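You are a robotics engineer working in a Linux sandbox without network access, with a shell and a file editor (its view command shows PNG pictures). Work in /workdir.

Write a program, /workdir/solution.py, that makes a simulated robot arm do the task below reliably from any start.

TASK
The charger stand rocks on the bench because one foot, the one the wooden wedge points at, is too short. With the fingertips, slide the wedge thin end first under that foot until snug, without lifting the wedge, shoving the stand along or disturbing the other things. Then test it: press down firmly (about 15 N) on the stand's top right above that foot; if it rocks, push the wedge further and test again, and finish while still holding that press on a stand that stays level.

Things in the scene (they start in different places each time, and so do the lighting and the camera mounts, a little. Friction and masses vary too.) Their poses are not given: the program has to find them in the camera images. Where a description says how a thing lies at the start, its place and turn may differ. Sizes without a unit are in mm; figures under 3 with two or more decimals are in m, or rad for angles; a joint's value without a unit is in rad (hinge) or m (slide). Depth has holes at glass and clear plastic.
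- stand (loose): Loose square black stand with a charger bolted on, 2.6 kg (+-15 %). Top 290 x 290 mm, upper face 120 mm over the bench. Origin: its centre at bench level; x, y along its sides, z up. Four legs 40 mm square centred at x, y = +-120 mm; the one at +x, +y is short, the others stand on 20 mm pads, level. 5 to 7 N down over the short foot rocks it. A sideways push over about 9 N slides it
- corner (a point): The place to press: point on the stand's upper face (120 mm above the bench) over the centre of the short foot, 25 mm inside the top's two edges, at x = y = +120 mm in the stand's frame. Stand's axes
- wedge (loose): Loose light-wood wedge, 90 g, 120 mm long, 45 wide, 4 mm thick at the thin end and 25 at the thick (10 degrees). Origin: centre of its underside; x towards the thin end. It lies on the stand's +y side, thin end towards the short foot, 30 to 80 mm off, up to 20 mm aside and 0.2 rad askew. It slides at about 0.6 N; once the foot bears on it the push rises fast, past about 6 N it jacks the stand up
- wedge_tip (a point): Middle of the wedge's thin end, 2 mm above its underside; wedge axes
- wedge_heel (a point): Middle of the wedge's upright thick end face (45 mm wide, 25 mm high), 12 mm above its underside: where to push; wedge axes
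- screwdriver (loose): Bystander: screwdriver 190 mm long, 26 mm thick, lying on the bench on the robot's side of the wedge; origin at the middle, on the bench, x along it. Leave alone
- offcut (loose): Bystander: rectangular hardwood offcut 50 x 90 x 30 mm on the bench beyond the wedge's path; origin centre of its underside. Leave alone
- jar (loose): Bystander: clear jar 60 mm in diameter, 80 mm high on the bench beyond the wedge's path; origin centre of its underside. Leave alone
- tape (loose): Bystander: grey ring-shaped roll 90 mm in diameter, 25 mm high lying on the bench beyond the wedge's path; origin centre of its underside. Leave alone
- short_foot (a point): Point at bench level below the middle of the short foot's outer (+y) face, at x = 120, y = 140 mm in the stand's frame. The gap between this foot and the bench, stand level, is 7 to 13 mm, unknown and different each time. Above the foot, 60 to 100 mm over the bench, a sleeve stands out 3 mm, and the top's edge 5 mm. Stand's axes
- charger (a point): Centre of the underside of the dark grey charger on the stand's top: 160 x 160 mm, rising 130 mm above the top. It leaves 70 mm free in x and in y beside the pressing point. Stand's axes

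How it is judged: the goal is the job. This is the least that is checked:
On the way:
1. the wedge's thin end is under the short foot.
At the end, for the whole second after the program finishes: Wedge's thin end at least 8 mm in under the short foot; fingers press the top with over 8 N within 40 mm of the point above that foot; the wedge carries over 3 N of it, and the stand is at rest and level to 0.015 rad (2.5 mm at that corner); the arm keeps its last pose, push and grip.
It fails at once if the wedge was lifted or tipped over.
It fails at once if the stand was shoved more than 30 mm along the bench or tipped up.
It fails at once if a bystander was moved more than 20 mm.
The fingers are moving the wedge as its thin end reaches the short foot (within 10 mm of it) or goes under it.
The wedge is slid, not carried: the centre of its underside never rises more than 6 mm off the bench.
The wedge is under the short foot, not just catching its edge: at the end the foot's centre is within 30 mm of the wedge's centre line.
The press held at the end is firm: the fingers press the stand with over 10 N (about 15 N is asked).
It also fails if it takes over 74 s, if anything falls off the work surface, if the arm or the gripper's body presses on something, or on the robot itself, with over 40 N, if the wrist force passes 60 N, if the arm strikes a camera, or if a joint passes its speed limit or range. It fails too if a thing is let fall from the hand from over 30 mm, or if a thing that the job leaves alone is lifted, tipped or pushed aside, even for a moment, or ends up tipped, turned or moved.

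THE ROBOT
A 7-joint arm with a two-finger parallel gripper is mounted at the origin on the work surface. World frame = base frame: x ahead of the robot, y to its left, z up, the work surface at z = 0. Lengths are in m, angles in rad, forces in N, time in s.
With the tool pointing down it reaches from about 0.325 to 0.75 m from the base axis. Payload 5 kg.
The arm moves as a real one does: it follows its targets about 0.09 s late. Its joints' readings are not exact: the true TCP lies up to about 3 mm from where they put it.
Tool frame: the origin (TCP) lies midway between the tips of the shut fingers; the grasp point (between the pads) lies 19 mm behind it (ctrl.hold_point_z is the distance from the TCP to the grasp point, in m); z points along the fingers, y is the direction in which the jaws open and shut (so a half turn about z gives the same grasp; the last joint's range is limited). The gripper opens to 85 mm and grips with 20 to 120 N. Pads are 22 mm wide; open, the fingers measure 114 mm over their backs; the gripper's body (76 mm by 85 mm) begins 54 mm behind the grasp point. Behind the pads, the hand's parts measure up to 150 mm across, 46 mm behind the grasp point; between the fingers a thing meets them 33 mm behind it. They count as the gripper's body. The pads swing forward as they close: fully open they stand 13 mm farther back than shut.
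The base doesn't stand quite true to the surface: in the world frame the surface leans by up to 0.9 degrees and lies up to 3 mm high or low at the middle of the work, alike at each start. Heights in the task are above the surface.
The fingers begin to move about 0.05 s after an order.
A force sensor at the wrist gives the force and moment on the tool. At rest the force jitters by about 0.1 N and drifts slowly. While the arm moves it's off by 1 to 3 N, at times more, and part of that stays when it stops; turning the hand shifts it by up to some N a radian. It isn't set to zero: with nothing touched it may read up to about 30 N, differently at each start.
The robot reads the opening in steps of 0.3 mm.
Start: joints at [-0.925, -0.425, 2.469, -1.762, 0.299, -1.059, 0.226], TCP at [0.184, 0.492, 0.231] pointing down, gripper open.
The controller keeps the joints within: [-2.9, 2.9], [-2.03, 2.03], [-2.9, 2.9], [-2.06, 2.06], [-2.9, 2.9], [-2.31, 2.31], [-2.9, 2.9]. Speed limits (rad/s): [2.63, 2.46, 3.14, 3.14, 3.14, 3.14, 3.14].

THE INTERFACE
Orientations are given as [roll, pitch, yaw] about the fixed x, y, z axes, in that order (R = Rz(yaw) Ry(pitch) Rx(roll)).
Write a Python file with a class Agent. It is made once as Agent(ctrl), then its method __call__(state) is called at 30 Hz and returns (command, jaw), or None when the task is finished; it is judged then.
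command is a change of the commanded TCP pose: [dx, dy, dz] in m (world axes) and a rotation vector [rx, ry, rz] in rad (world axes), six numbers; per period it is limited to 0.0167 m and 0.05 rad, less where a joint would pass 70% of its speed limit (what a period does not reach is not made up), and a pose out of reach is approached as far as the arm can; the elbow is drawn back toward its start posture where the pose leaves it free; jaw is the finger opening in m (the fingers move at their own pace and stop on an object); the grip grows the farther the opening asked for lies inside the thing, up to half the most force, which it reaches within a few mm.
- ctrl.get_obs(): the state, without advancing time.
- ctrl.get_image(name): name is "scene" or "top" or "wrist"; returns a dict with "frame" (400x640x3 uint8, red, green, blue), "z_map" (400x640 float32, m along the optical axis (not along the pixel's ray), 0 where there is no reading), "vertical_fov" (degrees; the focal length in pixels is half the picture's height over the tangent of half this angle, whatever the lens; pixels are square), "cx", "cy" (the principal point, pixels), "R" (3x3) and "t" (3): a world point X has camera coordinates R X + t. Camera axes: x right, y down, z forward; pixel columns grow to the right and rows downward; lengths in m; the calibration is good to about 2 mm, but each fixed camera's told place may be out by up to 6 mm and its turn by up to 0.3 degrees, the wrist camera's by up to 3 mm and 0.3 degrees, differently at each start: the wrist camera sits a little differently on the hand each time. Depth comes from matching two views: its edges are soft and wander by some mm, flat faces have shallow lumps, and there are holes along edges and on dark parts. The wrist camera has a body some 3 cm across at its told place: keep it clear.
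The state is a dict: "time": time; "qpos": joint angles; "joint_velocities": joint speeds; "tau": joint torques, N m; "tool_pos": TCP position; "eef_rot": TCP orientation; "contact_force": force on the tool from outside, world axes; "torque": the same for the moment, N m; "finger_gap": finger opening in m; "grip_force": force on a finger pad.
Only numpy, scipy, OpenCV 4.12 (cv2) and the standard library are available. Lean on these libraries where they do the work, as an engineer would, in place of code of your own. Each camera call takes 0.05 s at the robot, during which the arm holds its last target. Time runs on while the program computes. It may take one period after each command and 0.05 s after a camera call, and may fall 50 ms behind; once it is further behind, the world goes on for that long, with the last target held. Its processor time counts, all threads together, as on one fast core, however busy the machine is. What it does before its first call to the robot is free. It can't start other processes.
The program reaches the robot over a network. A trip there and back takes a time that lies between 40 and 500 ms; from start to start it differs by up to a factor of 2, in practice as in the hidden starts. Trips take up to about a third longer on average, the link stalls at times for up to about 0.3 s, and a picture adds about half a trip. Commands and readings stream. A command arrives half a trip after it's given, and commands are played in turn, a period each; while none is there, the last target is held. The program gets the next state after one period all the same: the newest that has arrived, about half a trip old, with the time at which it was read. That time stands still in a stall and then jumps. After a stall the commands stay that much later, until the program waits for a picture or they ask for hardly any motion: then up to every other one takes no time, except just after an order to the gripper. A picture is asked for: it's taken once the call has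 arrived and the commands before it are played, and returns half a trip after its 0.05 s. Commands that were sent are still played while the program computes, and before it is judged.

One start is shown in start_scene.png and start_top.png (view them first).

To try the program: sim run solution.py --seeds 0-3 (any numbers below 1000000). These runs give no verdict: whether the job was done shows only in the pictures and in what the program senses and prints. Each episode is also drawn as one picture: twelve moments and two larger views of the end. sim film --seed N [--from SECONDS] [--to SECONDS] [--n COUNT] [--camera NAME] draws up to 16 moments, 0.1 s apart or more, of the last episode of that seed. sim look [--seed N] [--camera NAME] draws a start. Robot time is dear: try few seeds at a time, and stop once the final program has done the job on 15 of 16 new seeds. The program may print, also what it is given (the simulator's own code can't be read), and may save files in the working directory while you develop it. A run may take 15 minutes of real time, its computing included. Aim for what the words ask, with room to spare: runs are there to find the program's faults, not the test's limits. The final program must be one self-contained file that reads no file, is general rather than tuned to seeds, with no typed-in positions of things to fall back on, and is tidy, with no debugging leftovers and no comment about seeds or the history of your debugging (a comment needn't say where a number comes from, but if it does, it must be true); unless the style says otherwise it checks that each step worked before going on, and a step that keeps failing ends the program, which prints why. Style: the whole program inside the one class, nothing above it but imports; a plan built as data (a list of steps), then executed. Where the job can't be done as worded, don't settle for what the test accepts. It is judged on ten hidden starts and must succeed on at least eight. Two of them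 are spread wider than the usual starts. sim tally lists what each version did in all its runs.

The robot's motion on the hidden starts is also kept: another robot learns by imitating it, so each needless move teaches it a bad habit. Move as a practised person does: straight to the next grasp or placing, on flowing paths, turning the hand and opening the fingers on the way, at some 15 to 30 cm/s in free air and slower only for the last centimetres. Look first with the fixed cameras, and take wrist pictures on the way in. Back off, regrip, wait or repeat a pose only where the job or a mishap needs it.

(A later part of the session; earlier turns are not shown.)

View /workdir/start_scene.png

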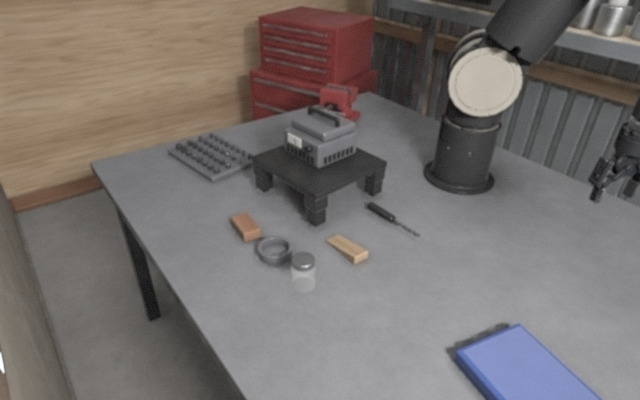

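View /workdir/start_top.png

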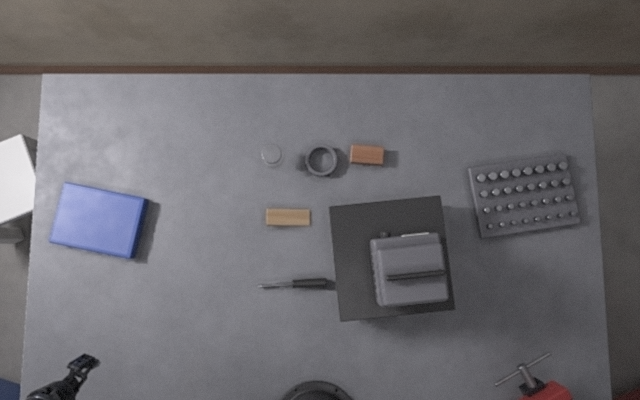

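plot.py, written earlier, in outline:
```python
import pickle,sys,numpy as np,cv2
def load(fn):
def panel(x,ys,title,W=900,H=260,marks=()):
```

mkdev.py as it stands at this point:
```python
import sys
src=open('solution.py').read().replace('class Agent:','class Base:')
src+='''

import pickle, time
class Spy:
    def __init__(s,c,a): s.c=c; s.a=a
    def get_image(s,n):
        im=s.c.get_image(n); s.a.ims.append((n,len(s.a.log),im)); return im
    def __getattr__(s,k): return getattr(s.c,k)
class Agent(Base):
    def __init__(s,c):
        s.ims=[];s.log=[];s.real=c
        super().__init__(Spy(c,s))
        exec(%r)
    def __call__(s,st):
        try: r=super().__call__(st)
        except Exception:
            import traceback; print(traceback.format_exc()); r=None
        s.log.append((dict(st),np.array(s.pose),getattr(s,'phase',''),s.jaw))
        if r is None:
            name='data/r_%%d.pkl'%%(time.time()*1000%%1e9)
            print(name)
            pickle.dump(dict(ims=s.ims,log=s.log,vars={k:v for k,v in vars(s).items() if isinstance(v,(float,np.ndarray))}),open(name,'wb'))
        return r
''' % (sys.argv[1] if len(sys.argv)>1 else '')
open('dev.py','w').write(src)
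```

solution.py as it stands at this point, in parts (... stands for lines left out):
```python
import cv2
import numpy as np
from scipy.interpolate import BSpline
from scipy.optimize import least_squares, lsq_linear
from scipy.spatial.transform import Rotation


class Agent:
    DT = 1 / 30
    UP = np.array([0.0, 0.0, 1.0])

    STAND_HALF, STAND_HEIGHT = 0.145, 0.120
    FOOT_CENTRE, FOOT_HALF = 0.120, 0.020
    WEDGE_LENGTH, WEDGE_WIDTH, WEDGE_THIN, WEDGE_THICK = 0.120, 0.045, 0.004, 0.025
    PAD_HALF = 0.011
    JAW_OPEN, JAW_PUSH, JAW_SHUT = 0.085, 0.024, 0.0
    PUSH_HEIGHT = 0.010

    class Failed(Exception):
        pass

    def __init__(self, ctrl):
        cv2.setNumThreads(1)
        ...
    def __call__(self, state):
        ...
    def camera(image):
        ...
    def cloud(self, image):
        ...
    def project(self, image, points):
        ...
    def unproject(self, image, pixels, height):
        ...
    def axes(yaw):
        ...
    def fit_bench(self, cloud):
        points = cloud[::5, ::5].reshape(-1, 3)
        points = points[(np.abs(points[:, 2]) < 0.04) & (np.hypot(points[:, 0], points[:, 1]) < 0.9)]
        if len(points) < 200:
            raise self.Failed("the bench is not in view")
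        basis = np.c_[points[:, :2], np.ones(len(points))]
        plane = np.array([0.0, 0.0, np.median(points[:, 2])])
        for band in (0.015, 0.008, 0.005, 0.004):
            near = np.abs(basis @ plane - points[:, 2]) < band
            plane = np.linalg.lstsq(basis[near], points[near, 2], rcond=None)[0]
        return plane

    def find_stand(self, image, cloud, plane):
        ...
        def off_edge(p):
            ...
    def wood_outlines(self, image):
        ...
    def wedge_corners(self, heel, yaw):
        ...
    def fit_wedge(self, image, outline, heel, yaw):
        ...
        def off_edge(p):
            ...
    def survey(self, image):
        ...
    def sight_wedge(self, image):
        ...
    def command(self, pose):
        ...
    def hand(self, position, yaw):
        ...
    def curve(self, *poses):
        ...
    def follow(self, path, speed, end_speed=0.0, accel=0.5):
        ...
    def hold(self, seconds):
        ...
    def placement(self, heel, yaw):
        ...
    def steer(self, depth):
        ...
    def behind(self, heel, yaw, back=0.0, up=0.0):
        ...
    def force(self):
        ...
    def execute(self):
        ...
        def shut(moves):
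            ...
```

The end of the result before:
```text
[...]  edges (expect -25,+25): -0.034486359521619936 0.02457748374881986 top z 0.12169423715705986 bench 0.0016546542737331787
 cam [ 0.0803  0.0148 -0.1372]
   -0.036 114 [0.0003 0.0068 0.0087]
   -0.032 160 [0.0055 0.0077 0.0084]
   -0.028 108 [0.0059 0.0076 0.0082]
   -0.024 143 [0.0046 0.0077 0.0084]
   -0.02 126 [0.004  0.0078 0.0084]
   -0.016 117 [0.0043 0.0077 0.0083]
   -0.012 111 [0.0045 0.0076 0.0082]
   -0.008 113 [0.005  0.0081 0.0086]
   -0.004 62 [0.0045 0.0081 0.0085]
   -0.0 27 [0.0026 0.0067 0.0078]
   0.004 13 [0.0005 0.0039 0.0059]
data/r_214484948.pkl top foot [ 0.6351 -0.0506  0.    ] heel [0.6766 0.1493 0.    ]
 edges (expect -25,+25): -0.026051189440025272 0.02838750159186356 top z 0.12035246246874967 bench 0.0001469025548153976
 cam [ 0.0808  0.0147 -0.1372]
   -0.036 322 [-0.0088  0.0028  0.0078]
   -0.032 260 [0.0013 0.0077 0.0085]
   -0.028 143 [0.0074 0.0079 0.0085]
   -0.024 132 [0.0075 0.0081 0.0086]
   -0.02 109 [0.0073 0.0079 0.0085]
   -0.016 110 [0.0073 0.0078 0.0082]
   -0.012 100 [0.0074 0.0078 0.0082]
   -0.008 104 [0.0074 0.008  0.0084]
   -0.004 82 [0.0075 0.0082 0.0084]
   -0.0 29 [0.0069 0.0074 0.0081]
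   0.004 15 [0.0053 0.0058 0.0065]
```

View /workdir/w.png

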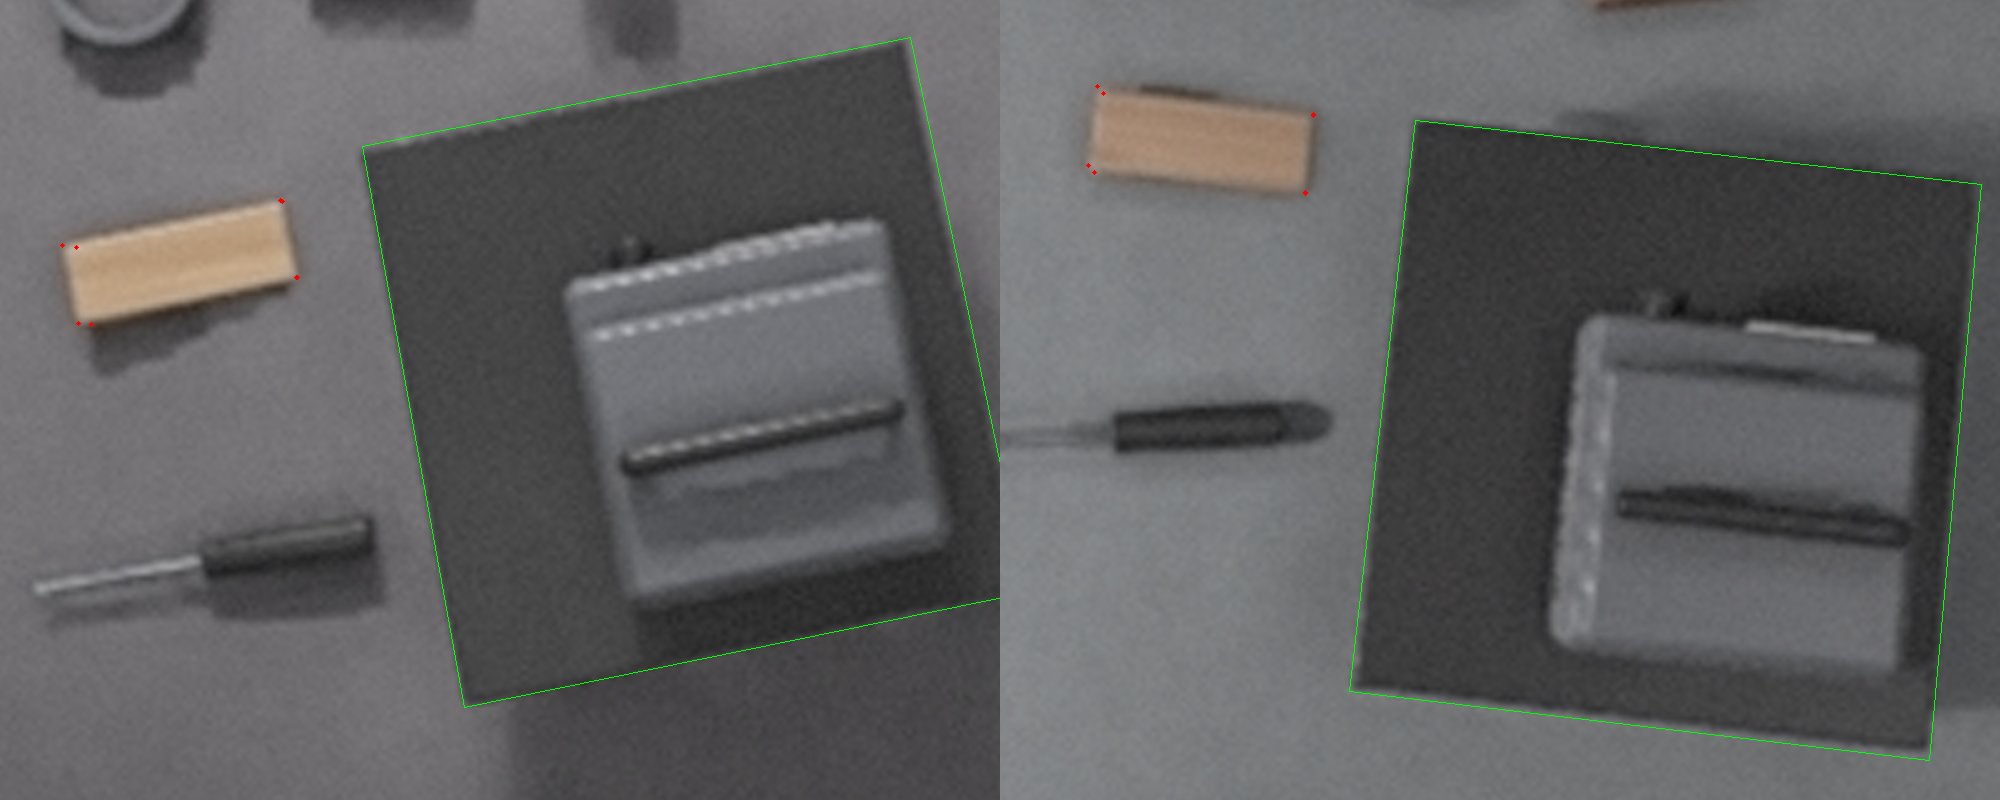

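```bash
cd /workdir; cat > solution.py <<'E'
import cv2
import numpy as np
from scipy.interpolate import BSpline, CubicHermiteSpline
from scipy.optimize import least_squares, lsq_linear


class Agent:
    """Slides a wedge under the stand's short foot, then tests the stand with a held press.

    The hand points down throughout, so a pose is (x, y, z, yaw). Two slightly parted fingertips
    push the wedge's heel, which lets them steer it; the wrist camera trails behind them.
    Units are m, rad, N and s.
    """

    DT = 1 / 30
    UP = np.array([0.0, 0.0, 1.0])
    MAX_TRIES = 3

    STAND_HALF, STAND_HEIGHT = 0.145, 0.120
    FOOT_CENTRE, FOOT_HALF = 0.120, 0.020
    WEDGE_LENGTH, WEDGE_WIDTH, WEDGE_THIN, WEDGE_THICK = 0.120, 0.045, 0.004, 0.025

    PAD_HALF = 0.011
    JAW_OPEN, JAW_PUSH = 0.085, 0.024
    TRAVEL_SPEED, SLIDE_SPEED, SNUG_SPEED, ACCELERATION = 0.27, 0.05, 0.010, 0.5
    KNOCK_FORCE = 20.0

    PUSH_HEIGHT = 0.008     # fingertips over the bench
    MAX_SLIP = 0.28         # how far either end of the wedge may be steered off its axis
    FREE_DEPTH = 0.010      # the thin end goes this far under even the lowest foot untouched
    MAX_DEPTH = 0.065       # by here even the highest foot bears on the wedge
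    SNUG_FORCE = 2.5

    PRESS_FORCE, PRESS_TOLERANCE, TOUCH_FORCE = 15.0, 1.5, 3.0
    STIFFNESS = 26e3        # N per m of commanded travel against the supported stand
    TOUCH_MARGIN = 0.003    # allowance for error in the seen height of the top
    ROCK_TRAVEL = 0.0008    # the corner sinking farther than this under the press is rocking

    class Failed(Exception):
        """A step's check did not pass."""

    def __init__(self, ctrl):
        cv2.setNumThreads(1)
        self.ctrl = ctrl
        self.plan = [
            {"name": "look", "action": self.look, "on_failure": "look"},
            {"name": "approach", "action": self.approach, "on_failure": None},
            {"name": "sight wedge", "action": self.sight_wedge, "on_failure": "sight wedge"},
            {"name": "slide wedge", "action": self.slide_wedge, "on_failure": "go to corner"},
            {"name": "go to corner", "action": self.go_to_corner, "on_failure": None},
            {"name": "sight corner", "action": self.sight_corner, "on_failure": "sight corner"},
            {"name": "check seating", "action": self.check_seating, "on_failure": "slide wedge"},
            {"name": "press", "action": self.press, "on_failure": "slide wedge"},
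        ]
        self.state = None
        self.stale = 0                          # periods since the last new reading
        self.pose = None                        # commanded hand pose
        self.jaw = self.JAW_OPEN
        self.sent = []                          # commanded positions, one per period
        self.lags = []                          # periods from a command to its effect being read
        self.foot = self.inward = None          # bench point under the short foot; heading into the stand
        self.heel = self.heading = None         # bench point under the wedge's heel; heading of its thin end
        self.top_height = self.jacked = None    # z of the top at the corner; its rise over level
        self.pushes = 0
        self.commands = self.execute()

    def __call__(self, state):
        self.stale = self.stale + 1 if self.state and state["time"] <= self.state["time"] else 0
        self.state = state
        return next(self.commands, None)

    def execute(self):
        """Runs the plan. Steps that move are generators of commands; the others return None."""
        self.pose = np.r_[self.state["tool_pos"], self.state["eef_rot"][2]]
        names = [step["name"] for step in self.plan]
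        failures = dict.fromkeys(names, 0)
        index = 0
        while index < len(self.plan):
            step = self.plan[index]
            try:
                yield from step["action"]() or ()
                index += 1
            except self.Failed as reason:
                failures[step["name"]] += 1
                print(f"Step '{step['name']}' failed: {reason}.")
                if step["on_failure"] is None or failures[step["name"]] >= self.MAX_TRIES:
                    print("Giving up.")
                    return
                index = names.index(step["on_failure"])

    # Steps

    def look(self):
        """Finds the stand, and the wedge that points at one of its feet, from above."""
        image = self.ctrl.get_image("top")
        cloud = self.cloud(image)
        centre, stand_yaw = self.find_stand(image, cloud, self.fit_bench(cloud))
        candidates = []
        for outline in self.wood_outlines(image):
            flat = self.unproject(image, outline, self.WEDGE_THICK / 2)
            middle, size, angle = cv2.minAreaRect(flat[:, :2].astype(np.float32))
            middle = np.r_[middle, 0.0]
            heading = np.radians(angle) + (np.pi / 2 if size[1] > size[0] else 0.0)
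            if self.axes(heading)[0] @ (centre - middle) < 0:
                heading += np.pi
            inward = stand_yaw + np.round((heading - stand_yaw) / (np.pi / 2)) * np.pi / 2
            ahead, left = self.axes(inward)
            foot = centre + self.FOOT_CENTRE * (left - ahead)
            aside = abs((foot - middle) @ left)
            if aside < 0.07 and 0.05 < (foot - middle) @ ahead < 0.25 and 0.08 < max(size) < 0.15:
                heel = middle - self.WEDGE_LENGTH / 2 * self.axes(heading)[0]
                candidates.append((aside, outline, foot, inward, heel, heading))
        if not candidates:
            raise self.Failed("no wedge points at a foot of the stand")
        _, outline, self.foot, self.inward, heel, heading = min(candidates, key=lambda c: c[0])
        self.heel, self.heading = self.fit_wedge(image, outline, heel, heading)

    def approach(self):
        """Goes over the heel, where the wrist camera sees the whole wedge between the open fingers."""
        yield from self.travel(self.curve(self.behind(self.heel, self.heading, back=0.015, up=0.12)))

    def sight_wedge(self):
        """Refines the wedge's pose. The top camera's error is common to both, so the stand shifts with it."""
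        image = self.ctrl.get_image("wrist")
        heel, heading = self.relocate_wedge(image, self.fit_bench(self.cloud(image)))
        if np.linalg.norm(heel - self.heel) > 0.03:
            raise self.Failed("the wrist and top cameras disagree about the wedge")
        self.foot = self.foot + heel - self.heel
        self.heel, self.heading = heel, heading

    def slide_wedge(self):
        """Comes down behind the heel, steers the wedge under the foot and eases it in until the foot bears."""
        self.jaw = self.JAW_PUSH
        snug_force = self.SNUG_FORCE + self.pushes
        self.pushes += 1
        waypoints = [self.behind(self.heel, self.heading, back=0.022, up=0.04),
                     self.behind(self.heel, self.heading, back=0.022),
                     self.behind(self.heel, self.heading, back=0.005)]
        if self.pushes > 1:
            waypoints[:1] = [self.over_corner(0.04),
                             self.behind(self.heel, self.heading, back=0.01, up=self.STAND_HEIGHT + 0.03)]
        descent = self.curve(*waypoints)
        path = np.vstack([descent, *(self.behind(heel, heading) for heel, heading in self.steer())])
        speeds = np.interp(path[:, 2] - path[-1, 2], [0.003, 0.06], [self.SLIDE_SPEED, self.TRAVEL_SPEED])
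        poses = list(self.timed(path, speeds, end_speed=self.SNUG_SPEED))
        ahead = -self.axes(path[-1, 3])[0]
        loads, snug = [], False
        while not snug and (poses or self.seating(*self.pushed_wedge())[0] < self.MAX_DEPTH):
            if poses:
                yield self.command(poses.pop(0))
            else:
                yield self.creep(ahead, self.SNUG_SPEED)
            loads.append(-self.state["contact_force"] @ ahead)
            load = np.mean(loads[-3:]) - np.median(loads[-45:])
            at_heel = self.state["tool_pos"][2] < path[-1, 2] + 0.005
            snug = at_heel and load > (2 * snug_force if poses else snug_force)
        self.heel, self.heading = self.pushed_wedge()
        if not snug:
            raise self.Failed("the foot never bore on the wedge")

    def go_to_corner(self):
        """Draws clear of the heel, then swings up and over the top's edge."""
        yield from self.travel(self.curve(
            self.behind(self.heel, self.heading, back=0.014),
            self.behind(self.heel, self.heading, back=0.005, up=self.STAND_HEIGHT + 0.04),
            self.over_corner(0.045),
            self.over_corner(0.014)))

    def sight_corner(self):
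        """Measures the top's corner and the wedge beneath it in one wrist picture."""
        image = self.ctrl.get_image("wrist")
        cloud = self.cloud(image)
        bench = self.fit_bench(cloud)
        ahead, left = self.axes(self.inward)
        along, across, up = ((cloud.reshape(-1, 3) - self.foot) @ np.array([ahead, left, self.UP]).T).T
        near = (np.abs(up - self.STAND_HEIGHT) < 0.008) & (np.abs(along) < 0.05) & (np.abs(across) < 0.05)
        if near.sum() < 500:
            raise self.Failed("the stand's corner is not in view")
        height = np.median(up[near])
        near &= np.abs(up - height) < 0.003
        inset = self.STAND_HALF - self.FOOT_CENTRE
        self.top_height = self.foot[2] + height
        self.foot = (self.foot + (np.percentile(along[near], 1) + inset) * ahead
                     + (np.percentile(across[near], 99) - inset) * left)
        self.foot[2] = bench @ [*self.foot[:2], 1.0]
        self.jacked = self.top_height - self.foot[2] - self.STAND_HEIGHT
        self.heel, self.heading = self.relocate_wedge(image, bench)

    def check_seating(self):
        depth, aside = self.seating(self.heel, self.heading)
        print(f"The wedge is {depth * 1e3:.0f} mm under the foot and {aside * 1e3:.0f} mm off its centre; "
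              f"the corner stands {self.jacked * 1e3:.1f} mm over level.")
        if depth < self.FREE_DEPTH or abs(aside) > 0.028:
            raise self.Failed("the wedge is not under the foot")

    def press(self):
        """Presses the corner until the force holds steady, watching that the corner does not sink."""
        idle = [self.state["contact_force"][2]]
        start = self.hand(np.r_[self.foot[:2], self.top_height + self.TOUCH_MARGIN], self.inward)
        for pose in self.timed(self.curve(start), self.SLIDE_SPEED):
            yield self.command(pose)
            idle.append(self.state["contact_force"][2])
        lag = int(np.median(self.lags)) + 1
        # Contact is so stiff that the travel still on its way when it is felt makes up the whole press.
        touch_speed = 1.2 * self.PRESS_FORCE / self.STIFFNESS / (lag * self.DT)
        touched_at, steady = None, 0
        for _ in range(round(15 / self.DT)):
            force = self.state["contact_force"][2] - np.median(idle[-30:])
            height = self.state["tool_pos"][2]
            if force < self.TOUCH_FORCE:
                touched_at, steady = None, 0
                idle.append(self.state["contact_force"][2])
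                if height < self.top_height - 0.008:
                    break
                yield self.creep(-self.UP, touch_speed)
                continue
            if touched_at is None:
                touched_at = height
            if touched_at - height > self.ROCK_TRAVEL:
                raise self.Failed("the stand rocks")
            pending = (self.sent[-lag][2] - self.pose[2]) * self.STIFFNESS
            error = self.PRESS_FORCE - force - pending
            steady = steady + 1 if max(abs(error), abs(self.PRESS_FORCE - force)) < self.PRESS_TOLERANCE else 0
            if steady > lag:
                print(f"Holding {force:.1f} N; the corner gave {(touched_at - height) * 1e3:.2f} mm.")
                return
            yield self.creep(-self.UP, min(touch_speed, error / self.STIFFNESS / 0.25))
        raise self.Failed("no steady press on the top")

    # Geometry

    @staticmethod
    def axes(yaw):
        """Unit vectors ahead and to the left for a heading."""
        return np.array([np.cos(yaw), np.sin(yaw), 0.0]), np.array([-np.sin(yaw), np.cos(yaw), 0.0])

    @staticmethod
    def wrap(angle):
        return (angle + np.pi) % (2 * np.pi) - np.pi

    def hand(self, position, heading):
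        """Hand pose with the jaws across the heading and the camera trailing."""
        return np.r_[position, self.pose[3] + self.wrap(heading + np.pi - self.pose[3])]

    def behind(self, heel, heading, back=0.0, up=0.0):
        offset = (self.PUSH_HEIGHT + up) * self.UP - (self.PAD_HALF + back) * self.axes(heading)[0]
        return self.hand(heel + offset, heading)

    def over_corner(self, up):
        return self.hand(self.foot + (self.STAND_HEIGHT + up) * self.UP, self.inward)

    def pushed_wedge(self):
        """Heel and heading of a wedge lying against the fingertips."""
        heading = self.pose[3] + np.pi
        return self.pose[:3] + self.PAD_HALF * self.axes(heading)[0] - self.PUSH_HEIGHT * self.UP, heading

    def seating(self, heel, heading):
        """How far the thin end is under the foot, and how far the foot is left of the wedge's centre line."""
        ahead, left = self.axes(heading)
        return self.WEDGE_LENGTH + self.FOOT_HALF - (self.foot - heel) @ ahead, (self.foot - heel) @ left

    def steer(self, samples=40):
        """Wedge poses along an arc that centres it on the foot, and squares it, before the foot can bear.

        Each end of the wedge moves at a constant, limited slip angle to the wedge's axis.
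        """
        depth, aside = self.seating(self.heel, self.heading)
        run = self.FREE_DEPTH - depth
        if run <= 0:
            return []
        turn = run / self.WEDGE_LENGTH
        lever = self.WEDGE_LENGTH + self.FOOT_HALF - self.FREE_DEPTH + run / 2
        effects = np.array([[turn * lever, run - turn * lever], [turn, -turn], [1, 0], [0, 1]])
        wanted = np.array([aside, self.wrap(self.inward - self.heading), 0, 0])
        weights = np.array([1.0, 0.04, 0.002, 0.002])
        tip_slip, heel_slip = lsq_linear(effects * weights[:, None], wanted * weights,
                                         bounds=(-self.MAX_SLIP, self.MAX_SLIP)).x
        headings = self.heading + np.linspace(0, (tip_slip - heel_slip) * turn, samples + 1)
        stride = run / samples / np.cos(heel_slip)
        moves = [np.zeros(3)] + [stride * self.axes(heading + heel_slip)[0] for heading in headings[1:]]
        return list(zip(self.heel + np.cumsum(moves, axis=0), headings))

    # Motion

    def command(self, pose):
        step = pose - self.pose
        self.pose = pose
        self.sent.append(pose[:3])
        return np.r_[step[:3], 0.0, 0.0, step[3]], self.jaw

    def creep(self, direction, speed):
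        """One period of motion by feel, which pauses while the readings are stalled."""
        return self.command(self.pose + np.r_[direction, 0.0] * (speed * self.DT if self.stale < 2 else 0.0))

    def curve(self, *poses):
        """Smooth path from the present pose to the last one given, drawn toward those between."""
        poses = np.array([self.pose, *poses])
        degree = min(3, len(poses) - 1)
        knots = np.r_[np.zeros(degree), np.linspace(0, 1, len(poses) - degree + 1), np.ones(degree)]
        return BSpline(knots, poses, degree)(np.linspace(0, 1, 150))

    def timed(self, path, speed_limits, end_speed=0.0):
        """One pose per period along the path, from rest, within the speed and acceleration limits."""
        lengths = np.linalg.norm(np.diff(path, axis=0) * [1, 1, 1, 0.15], axis=1) + 1e-9
        distance = np.r_[0.0, np.cumsum(lengths)]
        squared = np.broadcast_to(speed_limits, len(path)) ** 2
        squared[0], squared[-1] = 0.0, end_speed ** 2
        ramp = 2 * self.ACCELERATION * distance
        speeds = np.sqrt(np.minimum(np.minimum.accumulate(squared - ramp) + ramp,
                                    np.minimum.accumulate((squared + ramp)[::-1])[::-1] - ramp))
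        times = np.r_[0.0, np.cumsum(2 * lengths / (speeds[1:] + speeds[:-1]))]
        ticks = np.linspace(0, times[-1], int(np.ceil(times[-1] / self.DT)) + 1)[1:]
        covered = CubicHermiteSpline(times, distance, speeds)(ticks)
        return np.column_stack([np.interp(covered, distance, column) for column in path.T])

    def travel(self, path):
        """Follows a path through free air, timing the link's delay on the way, and lets the arm catch up."""
        idle = self.state["contact_force"]
        poses = self.timed(path, self.TRAVEL_SPEED)
        for pose in [*poses, *[poses[-1]] * 3]:
            yield self.command(pose)
            if np.linalg.norm(self.state["contact_force"] - idle) > self.KNOCK_FORCE:
                raise self.Failed("the hand ran into something")
            recent = np.array(self.sent[:-45:-1])
            lag = np.argmin(np.linalg.norm(recent - self.state["tool_pos"], axis=1))
            if lag > 0 and np.linalg.norm(recent[lag] - recent[lag - 1]) > self.TRAVEL_SPEED * self.DT / 2:
                self.lags.append(lag)

    # Vision

    @staticmethod
    def camera(image):
        focal = image["z_map"].shape[0] / 2 / np.tan(np.radians(image["vertical_fov"]) / 2)
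        return focal, np.array([image["cx"], image["cy"]]), np.asarray(image["R"]), np.asarray(image["t"])

    def cloud(self, image):
        """World point of every pixel, NaN where there is no depth."""
        focal, centre, rotation, shift = self.camera(image)
        z = np.where(image["z_map"] > 0, image["z_map"], np.nan)
        v, u = np.indices(z.shape)
        return (np.dstack([(u - centre[0]) * z / focal, (v - centre[1]) * z / focal, z]) - shift) @ rotation

    def project(self, image, points):
        focal, centre, rotation, shift = self.camera(image)
        local = points @ rotation.T + shift
        return local[..., :2] / local[..., 2:] * focal + centre

    def unproject(self, image, pixels, height):
        """World points where the pixels' rays reach a height."""
        focal, centre, rotation, shift = self.camera(image)
        eye = -rotation.T @ shift
        rays = np.c_[(pixels - centre) / focal, np.ones(len(pixels))] @ rotation
        return eye + rays * (height - eye[2]) / rays[:, 2:]

    def outside(self, image, pixels, corners):
        """Signed pixel distances from the outline of a convex body, positive outside it."""
        points = self.project(image, corners)
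        hull = points[cv2.convexHull(points.astype(np.float32), returnPoints=False)[:, 0]]
        edges = np.roll(hull, -1, axis=0) - hull
        normals = edges[:, ::-1] * [1, -1] / np.linalg.norm(edges, axis=1, keepdims=True)
        return (pixels @ normals.T - np.sum(hull * normals, axis=1)).max(axis=1)

    def fit_bench(self, cloud):
        """The bench as (a, b, c) in z = a x + b y + c."""
        points = cloud[::5, ::5].reshape(-1, 3)
        points = points[(np.abs(points[:, 2]) < 0.04) & (np.hypot(points[:, 0], points[:, 1]) < 0.9)]
        if len(points) < 200:
            raise self.Failed("the bench is not in view")
        basis = np.c_[points[:, :2], np.ones(len(points))]
        plane = np.array([0.0, 0.0, np.median(points[:, 2])])
        for band in (0.015, 0.008, 0.005, 0.003):
            near = np.abs(basis @ plane - points[:, 2]) < band
            plane = np.linalg.lstsq(basis[near], points[near, 2], rcond=None)[0]
        return plane

    def find_stand(self, image, cloud, bench):
        """Centre and yaw (to within quarter turns) of the square patch at the height of the stand's top."""
        height = cloud[..., 2] - cloud[..., :2] @ bench[:2] - bench[2]
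        mask = (np.abs(height - self.STAND_HEIGHT) < 0.025).astype(np.uint8)
        for operation in (cv2.MORPH_CLOSE, cv2.MORPH_OPEN):
            mask = cv2.morphologyEx(mask, operation, np.ones((3, 3), np.uint8))
        contours = cv2.findContours(mask, cv2.RETR_EXTERNAL, cv2.CHAIN_APPROX_NONE)[0]
        for contour in sorted(contours, key=cv2.contourArea, reverse=True):
            outline = self.unproject(image, contour[:, 0], self.STAND_HEIGHT)[:, :2]
            centre, size, angle = cv2.minAreaRect(outline.astype(np.float32))
            if np.abs(np.array(size) - 2 * self.STAND_HALF).max() < 0.04:
                break
        else:
            raise self.Failed("the stand is not in view")

        def off_square(p):
            return np.abs((outline - p[:2]) @ np.array(self.axes(p[2]))[:, :2].T).max(axis=1) - p[3]

        guess = [*centre, np.radians(angle), self.STAND_HALF]
        x, y, yaw, _ = least_squares(off_square, guess, loss="cauchy", f_scale=0.003).x
        return np.array([x, y, 0.0]), yaw

    @staticmethod
    def wood_outlines(image):
        """Pixel outlines of the patches that are warmer in colour than the grey bench."""
        frame = cv2.GaussianBlur(image["frame"], (3, 3), 0).astype(np.float32)
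        red, green, blue = cv2.split(frame / np.median(frame[::8, ::8].reshape(-1, 3), axis=0))
        warmth = red - blue
        mask = (warmth > 0.15 * red) & (warmth > 0.1) & (green > blue)
        _, labels, stats, _ = cv2.connectedComponentsWithStats(mask.astype(np.uint8))
        outlines = []
        for label in np.flatnonzero(stats[1:, cv2.CC_STAT_AREA] > 150) + 1:
            patch = labels == label
            patch &= warmth > 0.45 * np.median(warmth[patch])
            contours = cv2.findContours(patch.astype(np.uint8), cv2.RETR_EXTERNAL, cv2.CHAIN_APPROX_NONE)[0]
            outlines.append(max(contours, key=len)[:, 0].astype(np.float32))
        return outlines

    def wedge_corners(self, heel, heading):
        """The four corners of the sloping face, then the four of the underside."""
        ahead, left = self.axes(heading)
        ends = ((0.0, self.WEDGE_THICK), (self.WEDGE_LENGTH, self.WEDGE_THIN), (0.0, 0.0), (self.WEDGE_LENGTH, 0.0))
        return np.array([heel + along * ahead + side * self.WEDGE_WIDTH / 2 * left + up * self.UP
                         for along, up in ends for side in (-1, 1)])

    def stand_corners(self):
        ahead, left = self.axes(self.inward)
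        centre = self.foot + self.FOOT_CENTRE * (ahead - left)
        return np.array([centre + self.STAND_HALF * (i * ahead + j * left) + up * self.UP
                         for i in (-1, 1) for j in (-1, 1) for up in (0.0, self.STAND_HEIGHT)])

    def fit_wedge(self, image, outline, heel, heading):
        """Heel and heading that best match the outline, leaving out where the stand hides the wedge."""
        outline = outline[self.outside(image, outline, self.stand_corners()) > 3]
        if len(outline) < 40:
            raise self.Failed("too little of the wedge is in view")
        outline = outline[::max(1, len(outline) // 120)]

        def off_wedge(p, count):
            return self.outside(image, outline, self.wedge_corners(np.r_[p[:2], heel[2]], p[2])[:count]) + 0.5

        # Upright faces in shadow drop out of the outline, so the sloping face alone is tried too.
        fits = [least_squares(off_wedge, [*heel[:2], heading], args=(count,), loss="soft_l1", x_scale=[1, 1, 15])
                for count in (4, 8)]
        best = min(fits, key=lambda fit: fit.cost)
        if np.mean(np.abs(best.fun) < 3) < 0.6:
            raise self.Failed("the wooden patch does not have the wedge's shape")
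        return np.r_[best.x[:2], heel[2]], best.x[2]

    def relocate_wedge(self, image, bench):
        """Fits the wedge to the wooden patch nearest to where it is expected."""
        heel = np.r_[self.heel[:2], bench @ [*self.heel[:2], 1.0]]
        expected = self.project(image, heel + 0.03 * self.axes(self.heading)[0] + 0.02 * self.UP)
        outlines = self.wood_outlines(image)
        if not outlines:
            raise self.Failed("the wedge is not in view")
        outline = max(outlines, key=lambda o: cv2.pointPolygonTest(o, tuple(expected), True))
        return self.fit_wedge(image, outline, heel, self.heading)
E
cat > mkdev.py <<'E'
import sys
src=open('solution.py').read().replace('class Agent:','class Base:')
src+='''

import pickle, time
class Spy:
    def __init__(s,c,a): s.c=c; s.a=a
    def get_image(s,n):
        im=s.c.get_image(n); s.a.ims.append((n,len(s.a.log),im)); return im
    def __getattr__(s,k): return getattr(s.c,k)
class Agent(Base):
    def __init__(s,c):
        s.ims=[];s.log=[];s.real=c;s.snaps=[];s.tail=None
        super().__init__(Spy(c,s))
        for st in s.plan:
            def w(f=st['action'],n=st['name']):
                s.phase=n;s.snaps.append((n,{k:np.copy(getattr(s,k)) for k in('foot','inward','heel','heading','top_height')}));return f()
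            st['action']=w
        exec(%r)
    def __call__(s,st):
        try: r=super().__call__(st)
        except Exception:
            import traceback; print(traceback.format_exc()); r=None
        if r is None:
            s.phase='end';s.tail=(s.tail or 0)+1
            if s.tail<40: r=(np.zeros(6),s.jaw)
        s.log.append((dict(st),np.array(s.pose),getattr(s,'phase',''),s.jaw))
        if r is None:
            name='data/r_%%d.pkl'%%(time.time()*1000%%1e9)
            print(name,'lag',np.median(s.lags))
            pickle.dump(dict(ims=s.ims,log=s.log,vars=s.snaps),open(name,'wb'))
        return r
''' % (sys.argv[1] if len(sys.argv)>1 else '')
open('dev.py','w').write(src)
E
mkdir -p old; mv data/r_* old/
cat > t3.py <<'E'
import glob,numpy as np,cv2,sys,time,pickle
from plot import load
from solution import Agent
np.set_printoptions(precision=4,suppress=True,linewidth=150)
class C:
    def __init__(s,ims): s.ims=list(ims)
    def get_image(s,n): return s.ims.pop(0)
for fn in sorted(glob.glob('data/g_*')):
    a=Agent(C([pickle.load(open(fn,'rb'))['top']]));a.look();print(np.array(a.seating(a.heel,a.heading)),np.array(a.seating(*a.steer()[-1])),a.wrap(a.steer()[-1][1]-a.inward))
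for fn in sorted(glob.glob('old/r_*')):
    o=load(fn);a=Agent(C([i[2] for i in o['ims']]))
    t=time.time();a.look();h=a.heel.copy();print(time.time()-t);t=time.time();a.sight_wedge();print(a.heel-h,time.time()-t)
    a.heel=o['vars']['heel'];a.heading=o['vars']['yaw'];f=a.foot.copy();t=time.time();a.sight_corner();print(a.foot-f,a.heel-o['vars']['heel'],time.time()-t);a.check_seating()
E
python3 t3.py
```

```text
[-0.0537 -0.0095] [0.0096 0.0001] 0.0003615963777976461
[-0.0403  0.0007] [0.01   0.0002] -0.011475581481799502
[-0.0633 -0.0191] [0.0099 0.0003] -0.0016991174020146715
[-0.0752 -0.0001] [0.01 0.  ] 0.00028931721473668404
[-0.0463  0.0279] [0.0066 0.0022] 0.060477558259146136
[-0.069  -0.0165] [0.009  0.0002] 0.00022588320286054397
0.06609487533569336
[-0.0004 -0.0096  0.0037] 0.059308767318725586
[-0.0002 -0.0025 -0.002 ] [-0.001  -0.0016 -0.0015] 0.06658172607421875
The wedge is 29 mm under the foot and -1 mm off its centre; the corner stands 0.0 mm over level.
0.049773216247558594
[-0.008  -0.0036  0.0015] 0.054683685302734375
[ 0.0029 -0.0002 -0.0014] [ 0.0017 -0.0006 -0.001 ] 0.0495295524597168
The wedge is 46 mm under the foot and 1 mm off its centre; the corner stands 0.3 mm over level.
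```

```bash
cd /workdir; python3 mkdev.py; sim run dev.py --seeds 2-5; cat > s.py <<'E'
import sys,numpy as np
from plot import load
from solution import Agent
np.set_printoptions(precision=1,suppress=True,linewidth=170)
for fn in sys.argv[1:]:
    o=load(fn);ph=o['ph'];F=o['contact_force'];t=o['time'];sn=o['vars']
    i=np.flatnonzero(ph=='press');top=[s[1]['top_height'] for s in sn if s[0]=='press']
    if not len(i): print(fn,'no press');continue
    i0=i[np.flatnonzero(np.diff(np.r_[-5,i])>1)[-1]]
    z0=np.median(F[i0:i0+20,2]);f=F[i0:,2]-z0;k=i0+np.argmax(f>2)
    j=np.flatnonzero(ph=='slide wedge');ah=Agent.axes(float(sn[-1][1]['inward']))[0];L=-(F@ah);b=np.median(L[j[-45:]])
    h0=sn[2][1]['heel'];h1=sn[3][1]['heel']
    print(fn[-13:],'T %.1f'%t[np.argmax(ph=='end')],'touch-seen %.1f'%((o['tool_pos'][k,2]-top[-1])*1e3),'press dur %.1f touch at %.1f'%(t[i[-1]]-t[i0],t[k]-t[i0]),'peak %.1f end %.1f'%(f.max(),f[-1]),'push peak %.1f noise %.1f'%((L[j[0]:j[-1]+25]-b).max(),np.abs(L[j[-45:-12]]-b).max()),'wrist-top',(h1-h0)*1e3,'corner',(sn[6][1]['foot']-sn[5][1]['foot'])*1e3,'heel',(sn[6][1]['heel']-sn[5][1]['heel'])*1e3,'skew %.3f'%Agent.wrap(sn[6][1]['heading']-sn[6][1]['inward']))
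E
python3 s.py data/r_*; python3 plot.py $(ls data/r_*|head -2)
```

View /workdir/p.png

```text
seed 2: ran (17.02 s)
  peaks (forces smoothed over 0.04 s; joint_speed as a share of its limit): {'wrist_N': 18.27, 'joint_speed': 0.27}
  printed:
    The wedge is 39 mm under the foot and 0 mm off its centre; the corner stands 0.8 mm over level.
    Holding 14.7 N; the corner gave 0.16 mm.
    data/r_214836895.pkl lag 10.0
seed 3: ran (15.54 s)
  peaks (forces smoothed over 0.04 s; joint_speed as a share of its limit): {'wrist_N': 22.16, 'joint_speed': 0.29}
  printed:
    The wedge is 21 mm under the foot and -1 mm off its centre; the corner stands 0.9 mm over level.
    Holding 16.3 N; the corner gave 0.18 mm.
    data/r_214835334.pkl lag 8.0
seed 4: ran (16.42 s)
  peaks (forces smoothed over 0.04 s; joint_speed as a share of its limit): {'wrist_N': 20.13, 'joint_speed': 0.3}
  printed:
    The wedge is 39 mm under the foot and -1 mm off its centre; the corner stands -0.2 mm over level.
    Holding 15.1 N; the corner gave 0.16 mm.
    data/r_214836126.pkl lag 7.0
seed 5: ran (16.86 s)
  peaks (forces smoothed over 0.04 s; joint_speed as a share of its limit): {'wrist_N': 16.22, 'joint_speed': 0.28}
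  printed:
    The wedge is 20 mm under the foot and 1 mm off its centre; the corner stands -0.0 mm over level.
    Holding 14.3 N; the corner gave 0.15 mm.
    data/r_214836420.pkl lag 10.0
seed 2 drawn, picture: /workdir/pics/film_12_2.png
seed 3 drawn, picture: /workdir/pics/film_12_3.png
seed 4 drawn, picture: /workdir/pics/film_12_4.png
seed 5 drawn, picture: /workdir/pics/film_12_5.png
4 run
214835334.pkl T 12.8 touch-seen -0.9 press dur 4.1 touch at 2.8 peak 22.4 end 16.6 push peak 6.3 noise 0.4 wrist-top [-3.8  1.6  0.6] corner [-0.  -1.1 -1.6] heel [ 1.1  2.1 -1. ] skew -0.000
214836126.pkl T 13.7 touch-seen 1.0 press dur 2.6 touch at 1.1 peak 20.0 end 18.2 push peak 6.8 noise 0.5 wrist-top [ 0.8 -0.3 -1. ] corner [ 0.6 -2.8 -1.5] heel [ 2.   1.6 -1.1] skew 0.007
214836420.pkl T 14.0 touch-seen 0.7 press dur 4.0 touch at 2.5 peak 15.0 end 14.9 push peak 6.2 noise 0.5 wrist-top [-1.4  2.2 -1.2] corner [ 1.5 -3.6 -1.3] heel [ 2.2  3.6 -0.5] skew 0.051
214836895.pkl T 14.2 touch-seen 0.5 press dur 3.7 touch at 2.7 peak 16.3 end 16.2 push peak 6.3 noise 0.2 wrist-top [-10.6  -4.8  -1.4] corner [ 2.1 -1.5 -1.2] heel [ 1.8 -0.7 -0.7] skew -0.011
```

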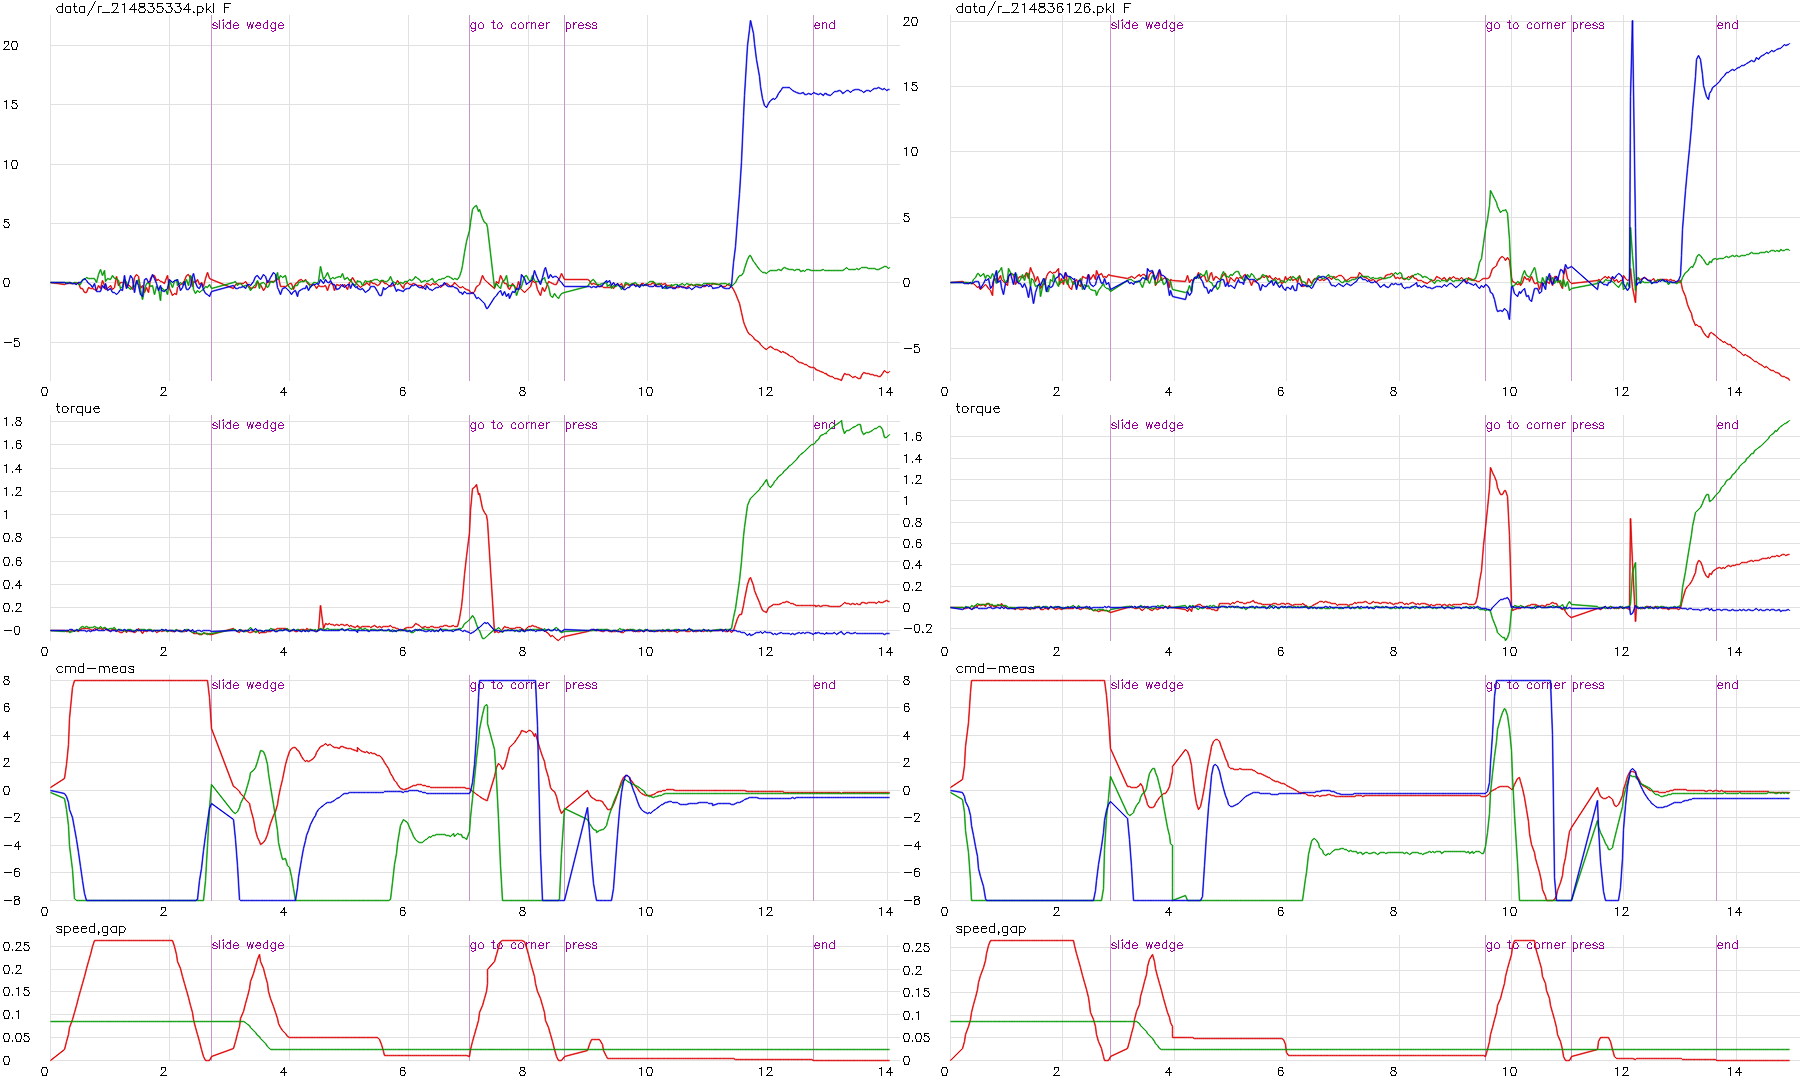

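```bash
cd /workdir; python3 - <<'E'
s=open('solution.py').read()
def rep(a,b):
    global s
    assert s.count(a)==1,a
    s=s.replace(a,b)
rep("PUSH_HEIGHT = 0.008 ","PUSH_HEIGHT = 0.010 ")
rep("""                candidates.append((aside, outline, foot, inward, heel, heading))""",
"""                mismatch = aside + 3 * abs(max(size) - self.WEDGE_LENGTH)
                candidates.append((mismatch, outline, foot, inward, heel, heading))""")
rep("""        \"\"\"Draws clear of the heel, then swings up and over the top's edge.\"\"\"""",
"""        \"\"\"Draws clear of the heel and swings up over the top's edge, to where the camera sees corner and heel.\"\"\"""")
rep("""            self.over_corner(0.045),
            self.over_corner(0.014)))""","""            self.over_corner(up=0.045, back=0.03),
            self.over_corner(up=0.02, back=0.01)))""")
rep("""self.over_corner(0.04),""","""self.over_corner(up=0.045, back=0.005),""")
rep("""    def over_corner(self, up):
        return self.hand(self.foot + (self.STAND_HEIGHT + up) * self.UP, self.inward)""",
"""    def over_corner(self, up, back):
        offset = (self.STAND_HEIGHT + up) * self.UP - back * self.axes(self.inward)[0]
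        return self.hand(self.foot + offset, self.inward)""")
a=s.index("        idle = [self.state[\"contact_force\"][2]]");b=s.index("    # Geometry")
s=s[:a]+'''        lag = int(np.median(self.lags)) + 1
        # Contact is so stiff that the travel still on its way when it is felt makes up the whole press.
        touch_speed = 1.1 * self.PRESS_FORCE / self.STIFFNESS / (lag * self.DT)
        idle = yield from self.settle_over_corner(touch_speed)
        touched_at, steady = None, 0
        for _ in range(round(15 / self.DT)):
            *drag, force = self.state["contact_force"] - np.median(idle[-30:], axis=0)
            height = self.state["tool_pos"][2]
            if force < self.TOUCH_FORCE:
                touched_at, steady = None, 0
                idle.append(self.state["contact_force"])
                if height < self.top_height - 0.008:
                    break
                yield self.creep(-touch_speed * self.UP)
                continue
            if touched_at is None:
                touched_at = height
            if touched_at - height > self.ROCK_TRAVEL:
                raise self.Failed("the stand rocks")
            pending = (self.sent[-lag][2] - self.pose[2]) * self.STIFFNESS
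            error = self.PRESS_FORCE - force - pending
            steady = steady + 1 if max(abs(error), abs(self.PRESS_FORCE - force)) < self.PRESS_TOLERANCE else 0
            if steady > lag:
                print(f"Holding {force:.1f} N; the corner gave {(touched_at - height) * 1e3:.2f} mm.")
                return
            # Giving way to the sideways drag keeps the press from shoving the stand.
            yield self.creep(np.r_[self.DRAG_GAIN * np.array(drag), -min(touch_speed, self.PRESS_GAIN * error)])
        raise self.Failed("no steady press on the top")

    def settle_over_corner(self, end_speed):
        """Tapers down to just over the top, so that the arm does not overshoot. Returns the idle force readings."""
        end = self.hand(np.r_[self.foot[:2], self.top_height + self.TOUCH_MARGIN], self.inward)
        path = self.curve(end + [0, 0, 0.008, 0], end)
        speeds = np.minimum(end_speed + (path[:, 2] - end[2]) / 0.2, self.SLIDE_SPEED)
        idle = []
        for pose in self.timed(path, speeds, end_speed):
            idle.append(self.state["contact_force"])
            yield self.command(pose)
        return idle

'''+s[b:]
rep("""    TOUCH_MARGIN =""","""    PRESS_GAIN, DRAG_GAIN = 1.5e-4, 1e-4    # m/s per N
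    TOUCH_MARGIN =""")
rep("self.creep(ahead, self.SNUG_SPEED)","self.creep(self.SNUG_SPEED * ahead)")
rep("def creep(self, direction, speed):","def creep(self, velocity):")
rep("np.r_[direction, 0.0] * (speed * self.DT if","np.r_[velocity, 0.0] * (self.DT if")
rep("""leaving out where the stand hides the wedge.\"\"\"
        outline = outline[self.outside(image, outline, self.stand_corners()) > 3]""",
"""except where the stand or the frame cuts it off.\"\"\"
        in_frame = np.all((outline > 1) & (outline < np.array(image["z_map"].shape[::-1]) - 2), axis=1)
        outline = outline[in_frame & (self.outside(image, outline, self.stand_corners()) > 3)]""")
open('solution.py','w').write(s)
E
cat > t4.py <<'E'
import glob,numpy as np,cv2,pickle
from plot import load
from solution import Agent
np.set_printoptions(precision=3,suppress=True,linewidth=150)
# clearance of finger/hand front profile to the stand's edge
for depth in (.01,.035,.065):
  for name in ('up','down'):
    a=Agent(None);a.foot=np.zeros(3);a.inward=a.heading=0.;a.heel=np.array([-.14+depth,0,0]);a.pose=np.zeros(4);a.pose=a.behind(a.heel,0)
    if name=='up':
        a.travel=lambda p:iter([p]);P=next(a.go_to_corner())
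    else:
        a.pose=a.over_corner(-.001,0);P=a.curve(a.over_corner(up=.045,back=.005),a.behind(a.heel,0,.01,.15),a.behind(a.heel,0,.022),a.behind(a.heel,0,.005))
    prof=np.array([(-.011,0),(.011,0),(.011,.035),(.02,.037),(.02,.065),(.04,.067),(.04,.15)]);prof=np.vstack([np.linspace(p,q,10) for p,q in zip(prof,prof[1:])])
    Q=P[:,None,[0,2]]+prof
    d=np.hypot(np.maximum(-.025-Q[...,0],0),np.maximum(Q[...,1]-.12,0)).min(1)
    dw=np.hypot(np.maximum(a.heel[0]-Q[...,0],0),np.maximum(Q[...,1]-.025,0)).min(1)
    print(depth,name,'stand',d[P[:,0]<-.015].min().round(4),'wedge',dw[P[:,2]>.018].min().round(4),'zmax',P[:,2].max().round(3))
# colour margins, jar distance
for fn in sorted(glob.glob('data/r_*')+glob.glob('old/r_*')):
    o=load(fn);r=[]
    for n,i,im in o['ims']:
        fr=im['frame'].astype('f4');fr/=np.median(fr[::8,::8].reshape(-1,3),0)
        if n=='top':
            class C: get_image=lambda s,n:im
            a=Agent(C());a.look();u,v=a.project(im,a.heel+.05*a.axes(a.heading)[0]+[0,0,.016]).astype(int)
            p=fr[v-3:v+4,u-3:u+4].mean((0,1));r+=[p[0]-p[2],(p[0]-p[2])/p[0]]
            X=a.cloud(im).reshape(-1,3);X=X[(X[:,2]>.055)&(X[:,2]<.1)];ah,lf=a.axes(a.inward);L=(X-a.foot)@np.array([ah,lf]).T
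            L=L[(L[:,1]>.05)&(L[:,1]<.3)&(np.abs(L[:,0])<.35)];r+=[*np.median(L,0)]
    print(fn,np.array(r))
E
python3 t4.py
```

```text
0.01 up stand 0.0256 wedge 0.0061 zmax 0.158
0.01 down stand 0.0249 wedge 0.0124 zmax 0.153
0.035 up stand 0.0256 wedge 0.0062 zmax 0.158
0.035 down stand 0.0266 wedge 0.0124 zmax 0.153
0.065 up stand 0.021 wedge 0.0063 zmax 0.158
0.065 down stand 0.026 wedge 0.0125 zmax 0.153
data/r_214835334.pkl [ 0.524  0.314 -0.145  0.186]
data/r_214836126.pkl [ 0.468  0.321 -0.155  0.186]
data/r_214836420.pkl [ 0.456  0.283 -0.164  0.166]
data/r_214836895.pkl [ 0.537  0.328 -0.161  0.172]
old/r_214478488.pkl [0.609 0.332 0.117 0.171]
old/r_214484948.pkl [ 0.476  0.305 -0.159  0.161]
```

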